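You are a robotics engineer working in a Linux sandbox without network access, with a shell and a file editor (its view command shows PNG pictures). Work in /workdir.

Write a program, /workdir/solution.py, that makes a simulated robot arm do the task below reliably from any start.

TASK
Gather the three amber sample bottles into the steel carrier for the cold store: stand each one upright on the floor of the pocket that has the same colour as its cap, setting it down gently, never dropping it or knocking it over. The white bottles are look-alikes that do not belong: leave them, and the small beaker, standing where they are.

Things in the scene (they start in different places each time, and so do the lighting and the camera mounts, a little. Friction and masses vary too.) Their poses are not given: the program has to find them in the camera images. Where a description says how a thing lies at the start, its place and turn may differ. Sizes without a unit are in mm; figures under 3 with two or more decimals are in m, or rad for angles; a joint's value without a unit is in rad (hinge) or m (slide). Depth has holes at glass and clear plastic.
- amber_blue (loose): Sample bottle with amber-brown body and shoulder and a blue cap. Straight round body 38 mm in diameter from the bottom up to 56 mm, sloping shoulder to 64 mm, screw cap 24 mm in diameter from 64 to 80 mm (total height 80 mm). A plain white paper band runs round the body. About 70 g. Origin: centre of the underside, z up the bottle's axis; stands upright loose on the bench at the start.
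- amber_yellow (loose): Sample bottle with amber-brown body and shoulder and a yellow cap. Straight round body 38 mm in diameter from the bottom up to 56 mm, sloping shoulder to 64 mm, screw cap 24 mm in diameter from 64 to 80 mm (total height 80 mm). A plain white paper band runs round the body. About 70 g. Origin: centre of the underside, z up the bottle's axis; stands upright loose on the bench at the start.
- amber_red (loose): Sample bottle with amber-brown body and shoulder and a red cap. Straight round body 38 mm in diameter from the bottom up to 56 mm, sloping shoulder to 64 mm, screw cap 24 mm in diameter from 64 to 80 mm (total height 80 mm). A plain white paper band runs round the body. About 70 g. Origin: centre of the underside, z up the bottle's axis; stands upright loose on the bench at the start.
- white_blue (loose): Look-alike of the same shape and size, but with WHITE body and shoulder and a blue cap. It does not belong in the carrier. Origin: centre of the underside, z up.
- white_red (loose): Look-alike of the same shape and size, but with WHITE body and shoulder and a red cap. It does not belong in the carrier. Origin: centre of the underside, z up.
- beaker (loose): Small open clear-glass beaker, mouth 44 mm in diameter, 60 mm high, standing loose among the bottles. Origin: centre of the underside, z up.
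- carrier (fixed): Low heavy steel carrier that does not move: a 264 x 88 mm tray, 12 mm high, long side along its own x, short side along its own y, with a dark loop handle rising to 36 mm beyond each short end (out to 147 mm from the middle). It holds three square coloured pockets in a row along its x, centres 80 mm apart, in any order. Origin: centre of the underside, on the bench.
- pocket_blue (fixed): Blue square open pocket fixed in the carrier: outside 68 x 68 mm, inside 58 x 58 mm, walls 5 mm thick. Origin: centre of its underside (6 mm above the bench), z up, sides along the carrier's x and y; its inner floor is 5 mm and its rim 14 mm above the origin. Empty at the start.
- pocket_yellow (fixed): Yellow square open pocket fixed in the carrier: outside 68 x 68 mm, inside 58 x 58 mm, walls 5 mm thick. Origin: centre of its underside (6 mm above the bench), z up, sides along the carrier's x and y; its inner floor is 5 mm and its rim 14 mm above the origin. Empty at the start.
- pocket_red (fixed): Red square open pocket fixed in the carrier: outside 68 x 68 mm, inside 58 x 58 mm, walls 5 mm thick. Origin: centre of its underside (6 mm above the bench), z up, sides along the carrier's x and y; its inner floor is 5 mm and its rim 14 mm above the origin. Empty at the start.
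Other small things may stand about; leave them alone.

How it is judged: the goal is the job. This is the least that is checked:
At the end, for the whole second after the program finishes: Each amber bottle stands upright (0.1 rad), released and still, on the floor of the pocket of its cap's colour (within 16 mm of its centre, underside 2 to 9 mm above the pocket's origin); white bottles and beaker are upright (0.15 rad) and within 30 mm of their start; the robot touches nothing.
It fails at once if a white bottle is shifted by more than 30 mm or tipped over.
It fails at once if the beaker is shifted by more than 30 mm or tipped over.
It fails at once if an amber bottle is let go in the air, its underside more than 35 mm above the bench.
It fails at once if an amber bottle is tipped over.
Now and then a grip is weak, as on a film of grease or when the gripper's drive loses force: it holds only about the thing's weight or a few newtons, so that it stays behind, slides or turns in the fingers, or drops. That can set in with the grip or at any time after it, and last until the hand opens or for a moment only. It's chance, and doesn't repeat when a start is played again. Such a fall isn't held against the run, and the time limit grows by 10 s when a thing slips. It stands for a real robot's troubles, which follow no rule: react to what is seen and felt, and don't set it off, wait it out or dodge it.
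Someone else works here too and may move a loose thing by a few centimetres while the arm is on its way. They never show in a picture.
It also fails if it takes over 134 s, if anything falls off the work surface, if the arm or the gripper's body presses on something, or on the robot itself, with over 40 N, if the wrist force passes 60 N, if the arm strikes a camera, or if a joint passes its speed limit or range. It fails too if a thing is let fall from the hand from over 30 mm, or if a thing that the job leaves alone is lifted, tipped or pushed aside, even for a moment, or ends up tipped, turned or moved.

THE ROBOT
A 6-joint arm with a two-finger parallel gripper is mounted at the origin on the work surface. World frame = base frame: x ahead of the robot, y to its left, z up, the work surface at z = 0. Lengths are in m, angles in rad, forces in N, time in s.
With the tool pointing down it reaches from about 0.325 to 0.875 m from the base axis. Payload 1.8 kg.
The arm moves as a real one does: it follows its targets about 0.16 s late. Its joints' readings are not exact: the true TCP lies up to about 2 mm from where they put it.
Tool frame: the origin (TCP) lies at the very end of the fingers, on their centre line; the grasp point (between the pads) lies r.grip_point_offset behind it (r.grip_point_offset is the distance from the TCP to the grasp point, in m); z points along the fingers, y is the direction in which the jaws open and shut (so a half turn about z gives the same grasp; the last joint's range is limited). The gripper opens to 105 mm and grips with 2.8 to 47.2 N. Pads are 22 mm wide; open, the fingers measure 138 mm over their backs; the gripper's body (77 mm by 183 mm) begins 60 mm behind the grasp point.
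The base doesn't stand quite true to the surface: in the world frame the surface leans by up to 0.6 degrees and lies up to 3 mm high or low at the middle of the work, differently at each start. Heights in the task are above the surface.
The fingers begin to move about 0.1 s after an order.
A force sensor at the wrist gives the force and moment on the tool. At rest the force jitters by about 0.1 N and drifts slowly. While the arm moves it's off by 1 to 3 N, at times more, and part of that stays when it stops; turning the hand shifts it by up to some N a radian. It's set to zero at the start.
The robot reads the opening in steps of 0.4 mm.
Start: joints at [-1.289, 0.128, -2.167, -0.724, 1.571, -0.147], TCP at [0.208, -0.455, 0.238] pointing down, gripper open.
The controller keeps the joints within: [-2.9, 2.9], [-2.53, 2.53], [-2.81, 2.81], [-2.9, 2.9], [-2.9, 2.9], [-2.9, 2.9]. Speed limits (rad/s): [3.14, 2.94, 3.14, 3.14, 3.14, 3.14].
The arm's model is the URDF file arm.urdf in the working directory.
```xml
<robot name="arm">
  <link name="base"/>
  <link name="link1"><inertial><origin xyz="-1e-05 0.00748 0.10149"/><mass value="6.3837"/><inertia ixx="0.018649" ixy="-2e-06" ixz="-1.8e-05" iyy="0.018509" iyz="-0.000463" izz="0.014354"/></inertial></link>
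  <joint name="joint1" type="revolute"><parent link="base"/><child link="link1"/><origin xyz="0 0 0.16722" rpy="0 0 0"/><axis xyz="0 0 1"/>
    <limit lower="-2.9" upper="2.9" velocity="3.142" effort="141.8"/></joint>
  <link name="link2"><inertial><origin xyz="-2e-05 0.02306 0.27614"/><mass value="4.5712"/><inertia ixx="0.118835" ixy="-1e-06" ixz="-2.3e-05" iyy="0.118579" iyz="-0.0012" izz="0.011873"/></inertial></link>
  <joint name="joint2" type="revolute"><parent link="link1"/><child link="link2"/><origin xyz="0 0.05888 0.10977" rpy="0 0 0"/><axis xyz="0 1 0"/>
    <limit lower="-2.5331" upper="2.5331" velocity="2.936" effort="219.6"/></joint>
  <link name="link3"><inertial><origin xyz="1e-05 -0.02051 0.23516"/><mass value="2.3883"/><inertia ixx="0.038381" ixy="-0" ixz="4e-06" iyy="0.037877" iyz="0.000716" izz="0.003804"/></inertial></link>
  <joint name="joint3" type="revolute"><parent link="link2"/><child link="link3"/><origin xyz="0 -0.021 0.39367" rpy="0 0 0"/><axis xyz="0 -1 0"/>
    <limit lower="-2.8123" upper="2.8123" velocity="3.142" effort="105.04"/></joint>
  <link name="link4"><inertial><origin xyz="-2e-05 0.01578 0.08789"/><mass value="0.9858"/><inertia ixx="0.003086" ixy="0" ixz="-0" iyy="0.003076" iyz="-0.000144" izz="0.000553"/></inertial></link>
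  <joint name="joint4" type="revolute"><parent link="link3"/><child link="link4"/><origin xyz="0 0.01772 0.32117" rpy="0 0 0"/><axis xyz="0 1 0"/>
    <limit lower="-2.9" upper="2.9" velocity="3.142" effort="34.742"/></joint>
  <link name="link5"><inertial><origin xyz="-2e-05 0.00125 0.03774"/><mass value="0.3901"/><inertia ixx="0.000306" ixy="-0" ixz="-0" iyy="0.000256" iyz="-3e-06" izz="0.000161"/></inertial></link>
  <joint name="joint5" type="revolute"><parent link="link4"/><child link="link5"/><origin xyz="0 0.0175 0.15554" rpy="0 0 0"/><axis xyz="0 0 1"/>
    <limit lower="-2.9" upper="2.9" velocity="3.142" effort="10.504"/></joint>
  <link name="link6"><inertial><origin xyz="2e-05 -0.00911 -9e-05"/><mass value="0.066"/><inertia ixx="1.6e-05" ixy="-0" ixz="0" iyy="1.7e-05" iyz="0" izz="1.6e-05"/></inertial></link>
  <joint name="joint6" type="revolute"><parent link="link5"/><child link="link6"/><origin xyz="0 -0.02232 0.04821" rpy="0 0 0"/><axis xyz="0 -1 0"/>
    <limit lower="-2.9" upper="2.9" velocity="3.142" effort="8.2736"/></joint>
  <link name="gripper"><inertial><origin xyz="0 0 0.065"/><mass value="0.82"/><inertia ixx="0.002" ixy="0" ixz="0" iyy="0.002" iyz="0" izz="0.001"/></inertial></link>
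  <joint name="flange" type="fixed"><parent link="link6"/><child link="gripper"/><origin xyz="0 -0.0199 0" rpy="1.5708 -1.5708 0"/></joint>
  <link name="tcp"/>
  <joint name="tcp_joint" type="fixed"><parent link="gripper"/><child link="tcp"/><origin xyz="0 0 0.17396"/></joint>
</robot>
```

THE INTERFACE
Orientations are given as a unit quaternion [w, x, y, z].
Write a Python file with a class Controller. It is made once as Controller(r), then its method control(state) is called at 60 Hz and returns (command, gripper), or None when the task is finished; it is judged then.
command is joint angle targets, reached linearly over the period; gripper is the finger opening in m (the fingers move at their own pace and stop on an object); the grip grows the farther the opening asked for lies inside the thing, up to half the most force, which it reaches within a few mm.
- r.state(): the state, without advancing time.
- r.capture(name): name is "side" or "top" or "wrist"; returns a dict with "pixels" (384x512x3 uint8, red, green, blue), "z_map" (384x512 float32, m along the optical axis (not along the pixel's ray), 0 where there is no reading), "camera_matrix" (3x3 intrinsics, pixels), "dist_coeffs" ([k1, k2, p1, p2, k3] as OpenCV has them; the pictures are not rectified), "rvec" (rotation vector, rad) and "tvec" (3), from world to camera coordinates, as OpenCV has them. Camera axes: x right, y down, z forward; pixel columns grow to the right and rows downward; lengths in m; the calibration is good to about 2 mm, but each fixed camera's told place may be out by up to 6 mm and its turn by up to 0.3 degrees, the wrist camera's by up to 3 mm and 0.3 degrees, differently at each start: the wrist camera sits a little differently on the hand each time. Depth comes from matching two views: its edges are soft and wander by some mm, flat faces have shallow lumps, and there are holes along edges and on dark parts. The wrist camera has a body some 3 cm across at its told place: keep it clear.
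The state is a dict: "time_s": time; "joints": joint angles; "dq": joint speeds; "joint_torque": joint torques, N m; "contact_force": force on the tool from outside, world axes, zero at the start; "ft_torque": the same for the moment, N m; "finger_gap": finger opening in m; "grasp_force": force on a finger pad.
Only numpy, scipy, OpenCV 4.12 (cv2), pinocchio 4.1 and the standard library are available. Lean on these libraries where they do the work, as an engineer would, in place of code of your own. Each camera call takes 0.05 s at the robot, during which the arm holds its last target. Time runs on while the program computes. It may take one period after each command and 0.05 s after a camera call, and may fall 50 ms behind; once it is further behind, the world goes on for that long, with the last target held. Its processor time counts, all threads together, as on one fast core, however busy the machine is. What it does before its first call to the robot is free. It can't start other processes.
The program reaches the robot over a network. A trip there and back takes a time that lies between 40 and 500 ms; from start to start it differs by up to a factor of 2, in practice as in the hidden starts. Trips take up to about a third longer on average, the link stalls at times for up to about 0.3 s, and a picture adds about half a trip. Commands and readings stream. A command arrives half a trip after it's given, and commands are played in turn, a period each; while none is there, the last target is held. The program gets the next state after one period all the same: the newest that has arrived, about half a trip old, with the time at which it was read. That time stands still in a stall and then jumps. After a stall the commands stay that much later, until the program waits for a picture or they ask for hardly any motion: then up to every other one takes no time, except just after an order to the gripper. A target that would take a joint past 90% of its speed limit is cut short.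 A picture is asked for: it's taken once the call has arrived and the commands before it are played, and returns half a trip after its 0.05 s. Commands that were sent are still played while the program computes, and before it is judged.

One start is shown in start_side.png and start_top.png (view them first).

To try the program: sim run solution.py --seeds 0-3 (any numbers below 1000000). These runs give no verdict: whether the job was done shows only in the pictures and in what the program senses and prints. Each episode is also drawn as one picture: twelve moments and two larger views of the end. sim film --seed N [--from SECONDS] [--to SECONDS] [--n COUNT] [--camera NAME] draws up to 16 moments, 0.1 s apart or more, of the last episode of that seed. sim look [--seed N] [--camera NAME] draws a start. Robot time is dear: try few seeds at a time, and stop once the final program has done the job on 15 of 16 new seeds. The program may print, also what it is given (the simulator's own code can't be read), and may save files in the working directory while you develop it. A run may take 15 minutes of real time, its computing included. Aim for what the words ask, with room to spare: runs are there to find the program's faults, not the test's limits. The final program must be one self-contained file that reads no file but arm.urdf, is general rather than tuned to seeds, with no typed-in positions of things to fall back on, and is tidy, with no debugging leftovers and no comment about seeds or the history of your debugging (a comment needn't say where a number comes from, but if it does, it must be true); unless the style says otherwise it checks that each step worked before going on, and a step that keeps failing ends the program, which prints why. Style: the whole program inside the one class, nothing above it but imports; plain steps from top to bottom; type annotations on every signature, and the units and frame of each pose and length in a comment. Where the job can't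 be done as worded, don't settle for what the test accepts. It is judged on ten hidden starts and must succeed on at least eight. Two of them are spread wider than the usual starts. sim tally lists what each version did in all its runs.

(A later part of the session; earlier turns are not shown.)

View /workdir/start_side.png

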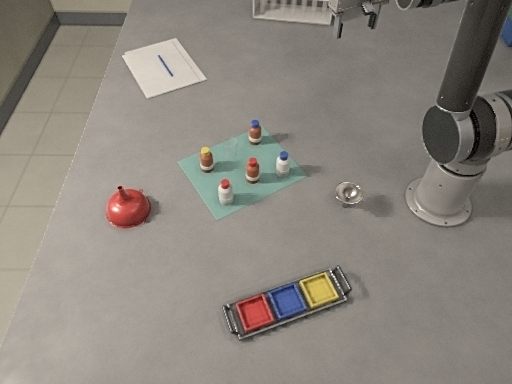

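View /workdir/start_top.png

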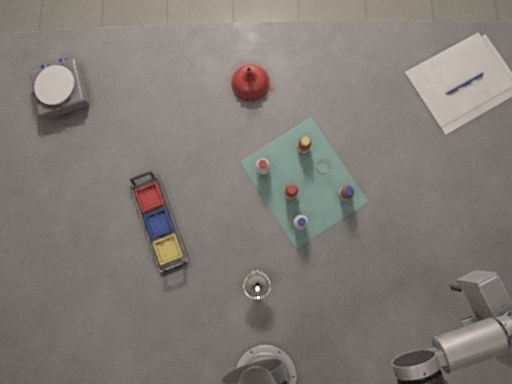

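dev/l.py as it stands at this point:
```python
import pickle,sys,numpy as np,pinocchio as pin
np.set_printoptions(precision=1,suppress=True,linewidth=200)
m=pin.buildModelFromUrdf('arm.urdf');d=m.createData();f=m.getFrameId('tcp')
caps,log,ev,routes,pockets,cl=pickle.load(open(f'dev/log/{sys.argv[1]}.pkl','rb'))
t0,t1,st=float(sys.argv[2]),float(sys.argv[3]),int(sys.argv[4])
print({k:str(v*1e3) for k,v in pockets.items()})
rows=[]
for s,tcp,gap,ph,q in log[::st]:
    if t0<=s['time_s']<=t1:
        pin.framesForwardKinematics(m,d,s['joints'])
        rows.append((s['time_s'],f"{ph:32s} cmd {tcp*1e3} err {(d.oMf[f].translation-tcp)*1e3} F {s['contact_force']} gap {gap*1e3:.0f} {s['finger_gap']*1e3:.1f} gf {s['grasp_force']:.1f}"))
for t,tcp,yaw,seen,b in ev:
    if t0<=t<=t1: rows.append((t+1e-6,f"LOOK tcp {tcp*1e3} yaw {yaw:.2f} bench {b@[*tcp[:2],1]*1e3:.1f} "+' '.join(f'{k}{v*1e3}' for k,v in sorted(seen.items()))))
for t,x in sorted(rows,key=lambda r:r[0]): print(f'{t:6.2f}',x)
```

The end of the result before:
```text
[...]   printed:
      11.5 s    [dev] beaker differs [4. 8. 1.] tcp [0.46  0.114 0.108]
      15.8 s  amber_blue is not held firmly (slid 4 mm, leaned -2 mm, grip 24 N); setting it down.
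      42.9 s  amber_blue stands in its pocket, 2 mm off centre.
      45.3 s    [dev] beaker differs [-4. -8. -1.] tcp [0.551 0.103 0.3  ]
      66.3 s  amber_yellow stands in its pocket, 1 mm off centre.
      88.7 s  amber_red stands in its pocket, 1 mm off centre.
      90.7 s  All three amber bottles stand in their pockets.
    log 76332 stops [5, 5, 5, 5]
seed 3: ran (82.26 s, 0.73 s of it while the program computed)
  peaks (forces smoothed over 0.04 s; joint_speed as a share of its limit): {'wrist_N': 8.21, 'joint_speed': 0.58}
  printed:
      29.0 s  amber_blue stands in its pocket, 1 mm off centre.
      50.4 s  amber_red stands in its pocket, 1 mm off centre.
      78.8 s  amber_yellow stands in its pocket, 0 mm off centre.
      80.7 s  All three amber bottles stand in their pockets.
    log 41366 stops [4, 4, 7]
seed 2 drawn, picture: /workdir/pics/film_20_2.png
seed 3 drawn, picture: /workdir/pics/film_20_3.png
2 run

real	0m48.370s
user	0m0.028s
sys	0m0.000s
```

```bash
cd /workdir; python3 dev/l.py 76332 13.5 22 8 | cut -c1-190; python3 dev/l.py 76332 36 42 5 | cut -c1-190
```

View /workdir/pics/film_20_2.png

```text
{'red': '[ 606.9 -196.1    7.3]', 'yellow': '[ 457.7 -130.5    7.5]', 'blue': '[ 532.2 -162.9    7.3]'}
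 13.74 LOOK tcp [459.8 114.2  17.2] yaw -0.34 bench 0.0 amber_blue[460.5 114.8  -0.3] white_blue[520.7  55.7  -0.5]
 13.75 deliver/grip/set_fingers         cmd [459.8 114.2  17.2] err [-0.2  0.1 -0.1] F [-0.1  0.3  0.1] gap 28 56.0 gf 0.0
 13.89 deliver/grip/set_fingers         cmd [459.8 114.2  17.2] err [-0.1  0.1 -0.1] F [-0.1  0.2 -0.1] gap 28 56.0 gf 0.0
 14.03 deliver/grip/set_fingers         cmd [459.8 114.2  17.2] err [-0.1  0.1 -0.1] F [-0.   0.3 -0.1] gap 28 56.0 gf 0.0
 14.17 deliver/grip/set_fingers         cmd [459.8 114.2  17.2] err [-0.1  0.2 -0.1] F [-0.2  1.8  0.3] gap 28 38.4 gf 0.0
 14.30 deliver/grip/set_fingers         cmd [459.8 114.2  17.2] err [-0.1  0.1 -0.1] F [0.2 0.2 0.3] gap 28 37.2 gf 23.6
 14.43 deliver/carry/move               cmd [459.8 114.2  17.5] err [-0.1  0.1 -0.3] F [0.1 0.2 0.2] gap 28 37.2 gf 23.6
 14.57 deliver/carry/move               cmd [459.8 114.2  22. ] err [-0.1  0.1 -4.9] F [0.2 0.2 0.2] gap 28 37.2 gf 23.6
 14.70 deliver/carry/move/settle        cmd [459.8 114.2  28.3] err [ -0.1   0.1 -11.1] F [0.1 0.4 0.1] gap 28 37.6 gf 4.4
 14.83 deliver/carry/move/settle        cmd [459.8 114.2  28.3] err [  0.    0.1 -10.9] F [-0.5  0.3 -1. ] gap 28 37.6 gf 3.7
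 14.96 deliver/carry/move/settle        cmd [459.8 114.2  28.3] err [ 0.8  0.2 -6.3] F [-1.4 -0.2 -1. ] gap 28 37.2 gf 23.7
 15.10 deliver/carry/move/settle        cmd [459.8 114.2  28.3] err [3.7 0.5 1.9] F [-0.8  1.1  0.2] gap 28 37.2 gf 23.6
 15.23 deliver/carry/move/settle        cmd [459.8 114.2  28.3] err [3.3 0.4 2.1] F [-0.1  0.3 -0.5] gap 28 37.2 gf 23.6
 15.35 deliver/carry/move/settle        cmd [459.8 114.2  28.3] err [2.4 0.4 1.6] F [-0.3  0.6 -0.2] gap 28 37.2 gf 23.6
 15.77 LOOK tcp [459.8 114.2  28.3] yaw -0.34 bench -0.1 amber_blue[459.5 115.    7.4] white_blue[520.7  55.9  -0.5]
 15.83 deliver/set_down/move            cmd [459.8 114.2  28.2] err [0.5 0.2 0.8] F [ 0.1  0.4 -0.2] gap 28 37.2 gf 23.6
 15.97 deliver/set_down/move            cmd [459.8 114.2  26. ] err [0.4 0.2 3. ] F [ 0.2  0.3 -0.4] gap 28 37.2 gf 23.6
 16.10 deliver/set_down/move            cmd [459.8 114.2  23.1] err [0.4 0.2 5.9] F [ 0.   0.5 -0.3] gap 28 37.2 gf 23.6
 16.21 deliver/set_down/move/settle     cmd [459.8 114.2  22.8] err [0.3 0.2 6.1] F [ 0.3  0.4 -0.1] gap 28 37.2 gf 23.6
 16.37 deliver/set_down/move/settle     cmd [459.8 114.2  22.8] err [-1.8 -0.   1.6] F [ 0.3  0.1 -0. ] gap 28 37.2 gf 23.6
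 16.50 deliver/set_down/move/settle     cmd [459.8 114.2  22.8] err [-2.3 -0.1 -1.2] F [-1.4 -0.3  4.3] gap 28 37.2 gf 23.6
 16.62 deliver/set_down/move/settle     cmd [459.8 114.2  22.8] err [-1.9 -0.  -1.2] F [-0.1  0.5 -0.5] gap 28 37.2 gf 23.6
 16.75 deliver/set_down/move/settle     cmd [459.8 114.2  22.8] err [-1.6 -0.  -0.9] F [-0.   0.2 -0.3] gap 28 37.2 gf 23.6
 16.79 deliver/set_down/move/settle     cmd [459.8 114.2  22.8] err [-1.6  0.  -0.8] F [ 0.1  0.1 -0.5] gap 28 37.2 gf 23.6
 17.02 deliver/set_down/move/settle     cmd [459.8 114.2  22.8] err [-1.4  0.  -0.7] F [ 0.1  0.2 -0.5] gap 28 37.2 gf 23.6
 17.17 deliver/set_down/move/settle     cmd [459.8 114.2  22.8] err [-1.3  0.  -0.6] F [-0.1  0.2 -0.4] gap 28 37.2 gf 23.6
 17.29 deliver/set_down/move/settle     cmd [459.8 114.2  22.8] err [-1.3  0.  -0.6] F [ 0.   0.3 -0.6] gap 28 37.2 gf 23.6
 17.43 deliver/set_down/move/settle     cmd [459.8 114.2  22.8] err [-1.3  0.  -0.6] F [-0.1  0.2 -0.6] gap 28 37.2 gf 23.6
 17.56 deliver/set_down/move            cmd [459.8 114.2  22.8] err [-0.3  0.1 -0.2] F [ 0.3  0.4 -0.3] gap 28 37.2 gf 23.6
 17.70 deliver/set_down/move            cmd [459.8 114.2  22.7] err [-0.2  0.1 -0.1] F [ 0.   0.2 -0.7] gap 28 37.2 gf 23.6
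 17.82 deliver/set_down/move            cmd [459.8 114.2  22.3] err [-0.2  0.1  0.3] F [ 0.1  0.4 -0.6] gap 28 37.2 gf 23.6
 17.97 deliver/set_down/move            cmd [459.8 114.2  21.9] err [-0.2  0.1  0.7] F [ 0.2  0.1 -0.6] gap 28 37.2 gf 23.6
 18.10 deliver/set_down/move            cmd [459.8 114.2  21.5] err [-0.2  0.1  1.1] F [ 0.   0.3 -0.6] gap 28 37.2 gf 23.6
 18.23 deliver/set_down/move            cmd [459.8 114.2  21.1] err [0.3 0.2 1.9] F [ 0.2  0.2 -0.4] gap 28 37.2 gf 23.6
 18.36 deliver/set_down/move            cmd [459.8 114.2  20.7] err [0.2 0.2 2. ] F [ 0.1  0.2 -0.2] gap 28 37.2 gf 23.6
 18.50 deliver/set_down/move            cmd [459.8 114.2  20.3] err [-0.2  0.1  1.2] F [-0.2  0.9 -0.8] gap 28 37.2 gf 23.6
 18.63 deliver/set_down/move/settle     cmd [459.8 114.2  20.1] err [0.6 0.2 1.3] F [-0.8  0.3  2.7] gap 28 37.2 gf 23.6
 18.76 deliver/set_down/move/settle     cmd [459.8 114.2  20.1] err [0.8 0.2 1.3] F [-1.9  0.   6.6] gap 28 37.2 gf 23.6
 18.88 deliver/let_go/set_fingers       cmd [459.8 114.2  20.1] err [1.1 0.2 1.3] F [-2.1 -0.2  8.9] gap 56 37.2 gf 23.6
 18.97 deliver/let_go/set_fingers       cmd [459.8 114.2  20.1] err [1.1 0.2 1.3] F [-2.8 -0.2 10.3] gap 56 37.2 gf 23.6
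 19.16 deliver/let_go/set_fingers       cmd [459.8 114.2  20.1] err [1.2 0.2 1.3] F [-2.4 -0.1  9.6] gap 56 37.2 gf 23.6
 19.29 deliver/let_go/set_fingers       cmd [459.8 114.2  20.1] err [0.8 0.2 0.7] F [-0.1  0.3  0. ] gap 56 51.9 gf 0.0
 19.42 deliver/let_go/set_fingers       cmd [459.8 114.2  20.1] err [0.7 0.2 0.4] F [ 0.1  0.4 -0. ] gap 56 55.6 gf 0.0
 19.57 deliver/let_go/move              cmd [459.8 114.2  20.3] err [0.7 0.2 0.3] F [ 0.   0.4 -0. ] gap 56 56.0 gf 0.0
 19.70 deliver/let_go/move              cmd [459.8 114.2  25.3] err [ 0.7  0.2 -4.7] F [0.1 0.3 0. ] gap 56 56.0 gf 0.0
 19.83 deliver/let_go/move              cmd [459.8 114.2  41.1] err [  0.7   0.2 -20.5] F [0.  0.4 0.1] gap 56 56.0 gf 0.0
 19.97 deliver/let_go/move              cmd [459.8 114.2  60.7] err [  0.2   0.2 -40.5] F [-0.2  0.3 -0.4] gap 56 56.0 gf 0.0
 20.10 deliver/let_go/move              cmd [459.8 114.2  80.4] err [ -1.8  -0.  -59.8] F [-0.2  0.3 -1.3] gap 56 56.0 gf 0.0
 20.23 deliver/let_go/move              cmd [459.8 114.2 100. ] err [  1.    0.2 -63.9] F [ 1.5  1.9 -0.7] gap 56 56.0 gf 0.0
 20.37 deliver/let_go/move              cmd [459.8 114.2 115.7] err [  3.5   0.5 -58.3] F [-0.2  0.2 -0.7] gap 56 56.0 gf 0.0
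 20.48 deliver/let_go/move              cmd [459.8 114.2 120.8] err [  3.2   0.4 -45.8] F [0.1 1.6 0.2] gap 56 56.0 gf 0.0
 20.63 deliver/let_go/move/settle       cmd [459.8 114.2 120.9] err [ -0.1   0.1 -25.5] F [ 0.1  2.1 -0.1] gap 56 56.0 gf 0.0
 20.77 deliver/let_go/move/settle       cmd [459.8 114.2 120.9] err [-1.3  0.  -9.6] F [0.6 1.  0.7] gap 56 56.0 gf 0.0
 20.88 deliver/let_go/move/settle       cmd [459.8 114.2 120.9] err [-0.6  0.1 -2.3] F [-0.1 -0.   0.5] gap 56 56.0 gf 0.0
 21.03 deliver/let_go/move/settle       cmd [459.8 114.2 120.9] err [-1.   0.1 -1.9] F [ 0.1  0.7 -0. ] gap 56 56.0 gf 0.0
 21.16 deliver/let_go/move/settle       cmd [459.8 114.2 120.9] err [-0.9  0.1 -1.9] F [ 0.   0.6 -0.3] gap 56 56.0 gf 0.0
 21.30 deliver/let_go/move/settle       cmd [459.8 114.2 120.9] err [-0.6  0.1 -1.2] F [-0.2  1.  -0.2] gap 56 56.0 gf 0.0
 21.69 LOOK tcp [459.8 114.2 120.9] yaw -0.34 bench -0.8 amber_blue[460.2 113.7  -0.9] beaker[539.8 219.6   0.1] white_blue[520.7  55.7  -1.2]
 21.83 deliver/hover/move               cmd [459.8 114.2 120.8] err [-0.1  0.1  0. ] F [ 0.2  0.3 -0.2] gap 56 56.0 gf 0.0
 21.97 deliver/hover/move               cmd [459.9 114.1 119.3] err [-0.1  0.2  1.6] F [-0.1  0.3 -0. ] gap 56 56.0 gf 0.0
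{'red': '[ 606.9 -196.1    7.3]', 'yellow': '[ 457.7 -130.5    7.5]', 'blue': '[ 532.2 -162.9    7.3]'}
 36.25 LOOK tcp [ 532.2 -162.9   39.6] yaw 0.39 bench -2.4 amber_blue[ 532.7 -162.5   22.2]
 36.33 deliver/set_down/move            cmd [ 532.2 -162.9   39.4] err [-0.   0.   0.1] F [-0.2  0.9 -0.6] gap 28 37.2 gf 23.6
 36.42 deliver/set_down/move            cmd [ 532.2 -162.9   38.1] err [-0.   0.   1.4] F [-0.2  0.6 -0.4] gap 28 37.2 gf 23.6
 36.49 deliver/set_down/move            cmd [ 532.2 -162.9   35.4] err [-0.   0.   4.2] F [-0.3  0.8 -0.6] gap 28 37.2 gf 23.6
 36.58 deliver/set_down/move            cmd [ 532.2 -162.9   32.1] err [-0.   0.   7.4] F [-0.2  0.8 -0.6] gap 28 37.2 gf 23.6
 36.67 deliver/set_down/move            cmd [ 532.2 -162.9   29.1] err [-0.  -0.  10.5] F [-0.1  0.6 -0.4] gap 28 37.2 gf 23.6
 36.74 deliver/set_down/move            cmd [ 532.2 -162.9   27.1] err [-0.2  0.1 11.7] F [-0.6  0.7  0.2] gap 28 37.2 gf 23.6
 36.83 deliver/set_down/move            cmd [ 532.2 -162.9   26.6] err [-1.1  0.5  9.3] F [ 0.1  1.2 -0.3] gap 28 37.2 gf 23.6
 36.92 deliver/set_down/move/settle     cmd [ 532.2 -162.9   26.6] err [-1.2  0.6  6. ] F [-0.4  0.3 -0.3] gap 28 37.2 gf 23.6
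 36.99 deliver/set_down/move/settle     cmd [ 532.2 -162.9   26.6] err [-1.   0.5  3.2] F [-0.   1.3 -0.4] gap 28 37.2 gf 23.6
 37.08 deliver/set_down/move/settle     cmd [ 532.2 -162.9   26.6] err [-1.1  0.5  0.2] F [ 0.3  0.9 -0.5] gap 28 37.2 gf 23.6
 37.17 deliver/set_down/move/settle     cmd [ 532.2 -162.9   26.6] err [-0.6  0.3 -0.6] F [-1.2  1.2  2.5] gap 28 37.2 gf 23.6
 37.25 deliver/set_down/move            cmd [ 532.2 -162.9   26.6] err [-0.4  0.2 -0.5] F [-0.3  0.8  0.2] gap 28 37.2 gf 23.6
 37.33 deliver/set_down/move            cmd [ 532.2 -162.9   26.6] err [-0.3  0.1 -0.4] F [-0.1  0.8 -0.4] gap 28 37.2 gf 23.6
 37.42 deliver/set_down/move            cmd [ 532.2 -162.9   26.4] err [-0.2  0.1 -0.1] F [-0.3  0.8 -0.5] gap 28 37.2 gf 23.6
 37.50 deliver/set_down/move            cmd [ 532.2 -162.9   26.2] err [-0.1  0.1  0.2] F [-0.1  0.7 -0.5] gap 28 37.2 gf 23.6
 37.58 deliver/set_down/move            cmd [ 532.2 -162.9   25.9] err [-0.1  0.   0.5] F [-0.1  0.7 -0.4] gap 28 37.2 gf 23.6
 37.59 deliver/set_down/move            cmd [ 532.2 -162.9   25.7] err [-0.1  0.   0.7] F [-0.1  0.6 -0.4] gap 28 37.2 gf 23.6
 37.59 deliver/set_down/move            cmd [ 532.2 -162.9   25.4] err [-0.1  0.   1. ] F [-0.1  0.6 -0.4] gap 28 37.2 gf 23.6
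 37.83 deliver/set_down/move            cmd [ 532.2 -162.9   25.2] err [ 0.1 -0.1  1.5] F [ 0.1  0.8 -0.3] gap 28 37.2 gf 23.6
 37.92 deliver/set_down/move            cmd [ 532.2 -162.9   24.9] err [ 0.2 -0.1  1.8] F [-0.2  0.6 -0.3] gap 28 37.2 gf 23.6
 37.99 deliver/set_down/move            cmd [ 532.2 -162.9   24.7] err [ 0.2 -0.1  2. ] F [-0.2  0.6 -0.3] gap 28 37.2 gf 23.6
 38.08 deliver/set_down/move            cmd [ 532.2 -162.9   24.4] err [ 0.2 -0.1  2.2] F [-0.2  0.6 -0. ] gap 28 37.2 gf 23.6
 38.17 deliver/set_down/move/settle     cmd [ 532.2 -162.9   24.2] err [ 0.1 -0.1  1.8] F [-1.8  0.7  3. ] gap 28 37.2 gf 23.6
 38.24 deliver/set_down/move/settle     cmd [ 532.2 -162.9   24.2] err [ 0.3 -0.1  1.8] F [-2.1  1.1  5.8] gap 28 37.2 gf 23.6
 38.33 deliver/set_down/move/settle     cmd [ 532.2 -162.9   24.2] err [ 0.4 -0.2  1.8] F [-2.2  1.3  7.3] gap 28 37.2 gf 23.6
 38.42 deliver/set_down/move/settle     cmd [ 532.2 -162.9   24.2] err [ 0.6 -0.2  1.8] F [-2.3  1.4  8.5] gap 28 37.2 gf 23.6
 38.48 deliver/set_down/move/settle     cmd [ 532.2 -162.9   24.2] err [ 0.7 -0.3  1.8] F [-2.6  1.8  9.7] gap 28 37.2 gf 23.6
 38.58 deliver/set_down/move/settle     cmd [ 532.2 -162.9   24.2] err [ 1.  -0.4  1.8] F [-2.4  1.8  9.4] gap 28 37.2 gf 23.6
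 38.67 deliver/set_down/move/settle     cmd [ 532.2 -162.9   24.2] err [ 1.4 -0.6  1.8] F [-2.7  2.1 10.7] gap 28 37.2 gf 23.6
 38.74 deliver/set_down/move/settle     cmd [ 532.2 -162.9   24.2] err [ 1.5 -0.6  1.8] F [-3.   2.1 11.5] gap 28 37.2 gf 23.6
 38.82 deliver/set_down/move/settle     cmd [ 532.2 -162.9   24.2] err [ 1.5 -0.6  1.8] F [-3.7  2.4 12.1] gap 28 37.2 gf 23.6
 38.92 deliver/set_down/move/settle     cmd [ 532.2 -162.9   24.2] err [ 1.5 -0.6  1.8] F [-3.5  2.4 12. ] gap 28 37.2 gf 23.6
 38.98 deliver/set_down/move/settle     cmd [ 532.2 -162.9   24.2] err [ 1.5 -0.6  1.8] F [-3.6  2.3 12. ] gap 28 37.2 gf 23.6
 39.08 deliver/set_down/move/settle     cmd [ 532.2 -162.9   24.2] err [ 1.5 -0.6  1.8] F [-3.5  2.4 11.9] gap 28 37.2 gf 23.6
 39.17 deliver/set_down/move/settle     cmd [ 532.2 -162.9   24.2] err [ 1.5 -0.6  1.8] F [-3.5  2.3 11.9] gap 28 37.2 gf 23.6
 39.25 deliver/set_down/move/settle     cmd [ 532.2 -162.9   24.2] err [ 1.5 -0.6  1.8] F [-3.5  2.2 12. ] gap 28 37.2 gf 23.6
 39.33 deliver/set_down/move/settle     cmd [ 532.2 -162.9   24.2] err [ 1.5 -0.6  1.8] F [-3.5  2.2 11.9] gap 28 37.2 gf 23.6
 39.41 deliver/set_down/move/settle     cmd [ 532.2 -162.9   24.2] err [ 1.5 -0.6  1.8] F [-3.5  2.3 11.9] gap 28 37.2 gf 23.6
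 39.50 deliver/set_down/move/settle     cmd [ 532.2 -162.9   24.2] err [ 1.5 -0.6  1.8] F [-3.6  2.3 12. ] gap 28 37.2 gf 23.6
 39.57 deliver/set_down/move/settle     cmd [ 532.2 -162.9   24.2] err [ 1.5 -0.6  1.8] F [-3.6  2.3 12. ] gap 28 37.2 gf 23.6
 39.67 deliver/set_down/move/settle     cmd [ 532.2 -162.9   24.2] err [ 1.5 -0.6  1.8] F [-3.6  2.2 11.9] gap 28 37.2 gf 23.6
 39.75 deliver/set_down/move/settle     cmd [ 532.2 -162.9   24.2] err [ 1.5 -0.6  1.8] F [-3.3  2.4 12. ] gap 28 37.2 gf 23.6
 39.83 deliver/set_down/move/settle     cmd [ 532.2 -162.9   24.2] err [ 1.5 -0.6  1.8] F [-3.5  2.4 11.9] gap 28 37.2 gf 23.6
 39.92 deliver/set_down/move/settle     cmd [ 532.2 -162.9   24.2] err [ 1.5 -0.6  1.8] F [-3.5  2.3 11.8] gap 28 37.2 gf 23.6
 40.00 deliver/set_down/move/settle     cmd [ 532.2 -162.9   24.2] err [ 1.5 -0.6  1.8] F [-3.5  2.3 11.9] gap 28 37.2 gf 23.6
 40.08 deliver/set_down/move/settle     cmd [ 532.2 -162.9   24.2] err [ 1.5 -0.6  1.8] F [-3.6  2.4 12. ] gap 28 37.2 gf 23.6
 40.16 deliver/let_go/set_fingers       cmd [ 532.2 -162.9   24.2] err [ 1.5 -0.6  1.8] F [-3.5  2.2 12.1] gap 56 37.2 gf 23.6
 40.25 deliver/let_go/set_fingers       cmd [ 532.2 -162.9   24.2] err [ 1.5 -0.6  1.8] F [-3.5  2.2 12. ] gap 56 37.2 gf 23.6
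 40.33 deliver/let_go/set_fingers       cmd [ 532.2 -162.9   24.2] err [ 1.5 -0.6  1.8] F [-3.5  2.3 12. ] gap 56 37.2 gf 23.6
 40.38 deliver/let_go/set_fingers       cmd [ 532.2 -162.9   24.2] err [ 1.5 -0.6  1.8] F [-3.6  2.4 12. ] gap 56 37.2 gf 23.6
 40.49 deliver/let_go/set_fingers       cmd [ 532.2 -162.9   24.2] err [ 1.2 -0.5  1.4] F [-1.6  0.8 -1.2] gap 56 39.5 gf 0.0
 40.58 deliver/let_go/set_fingers       cmd [ 532.2 -162.9   24.2] err [ 1.1 -0.5  0.9] F [0.1 0.2 0.2] gap 56 51.9 gf 0.0
 40.67 deliver/let_go/set_fingers       cmd [ 532.2 -162.9   24.2] err [ 0.9 -0.4  0.5] F [-0.3  0.7  0. ] gap 56 55.3 gf 0.0
 40.74 deliver/let_go/set_fingers       cmd [ 532.2 -162.9   24.2] err [ 0.9 -0.4  0.5] F [-0.3  0.6  0.2] gap 56 56.0 gf 0.0
 40.83 deliver/let_go/move              cmd [ 532.2 -162.9   24.2] err [ 0.9 -0.4  0.5] F [-0.3  0.5  0. ] gap 56 56.0 gf 0.0
 40.91 deliver/let_go/move              cmd [ 532.2 -162.9   25.1] err [ 0.9 -0.4 -0.4] F [-0.2  0.7 -0. ] gap 56 56.0 gf 0.0
 40.98 deliver/let_go/move              cmd [ 532.2 -162.9   29.5] err [ 0.9 -0.4 -4.7] F [-0.2  0.7  0.1] gap 56 56.0 gf 0.0
 41.08 deliver/let_go/move              cmd [ 532.2 -162.9   38.4] err [  0.9  -0.4 -13.7] F [-0.3  0.6  0.1] gap 56 56.0 gf 0.0
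 41.17 deliver/let_go/move              cmd [ 532.2 -162.9   50.3] err [  0.9  -0.4 -25.6] F [-0.3  0.5  0.1] gap 56 56.0 gf 0.0
 41.24 deliver/let_go/move              cmd [ 532.2 -162.9   62.7] err [  0.3  -0.1 -38.6] F [-0.2  0.4  0.7] gap 56 56.0 gf 0.0
 41.33 deliver/let_go/move              cmd [ 532.2 -162.9   75.1] err [ -1.2   0.5 -51.8] F [-0.1  0.9 -0.8] gap 56 56.0 gf 0.0
 41.41 deliver/let_go/move              cmd [ 532.2 -162.9   87.6] err [ -1.2   0.5 -59.1] F [-1.6  0.8 -0.8] gap 56 56.0 gf 0.0
 41.50 deliver/let_go/move              cmd [ 532.2 -162.9   99.8] err [  0.7  -0.3 -57.8] F [ 0.   0.4 -0.5] gap 56 56.0 gf 0.0
 41.57 deliver/let_go/move              cmd [ 532.2 -162.9  110.3] err [  1.9  -0.9 -57.1] F [-0.4 -1.4  0.4] gap 56 56.0 gf 0.0
 41.67 deliver/let_go/move              cmd [ 532.2 -162.9  116.5] err [  2.3  -1.1 -47.5] F [-0.5  0.1 -0.1] gap 56 56.0 gf 0.0
 41.75 deliver/let_go/move              cmd [ 532.2 -162.9  118.5] err [  1.6  -0.7 -37.4] F [-0.5  1.4 -0.3] gap 56 56.0 gf 0.0
 41.82 deliver/let_go/move              cmd [ 532.2 -162.9  118.6] err [  0.5  -0.2 -28.4] F [-0.7  0.8 -1.5] gap 56 56.0 gf 0.0
 41.92 deliver/let_go/move/settle       cmd [ 532.2 -162.9  118.6] err [ -1.2   0.6 -15.9] F [0.3 1.2 0.7] gap 56 56.0 gf 0.0
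 41.98 deliver/let_go/move/settle       cmd [ 532.2 -162.9  118.6] err [-1.9  0.9 -9.2] F [-0.3  0.8  0.3] gap 56 56.0 gf 0.0
```

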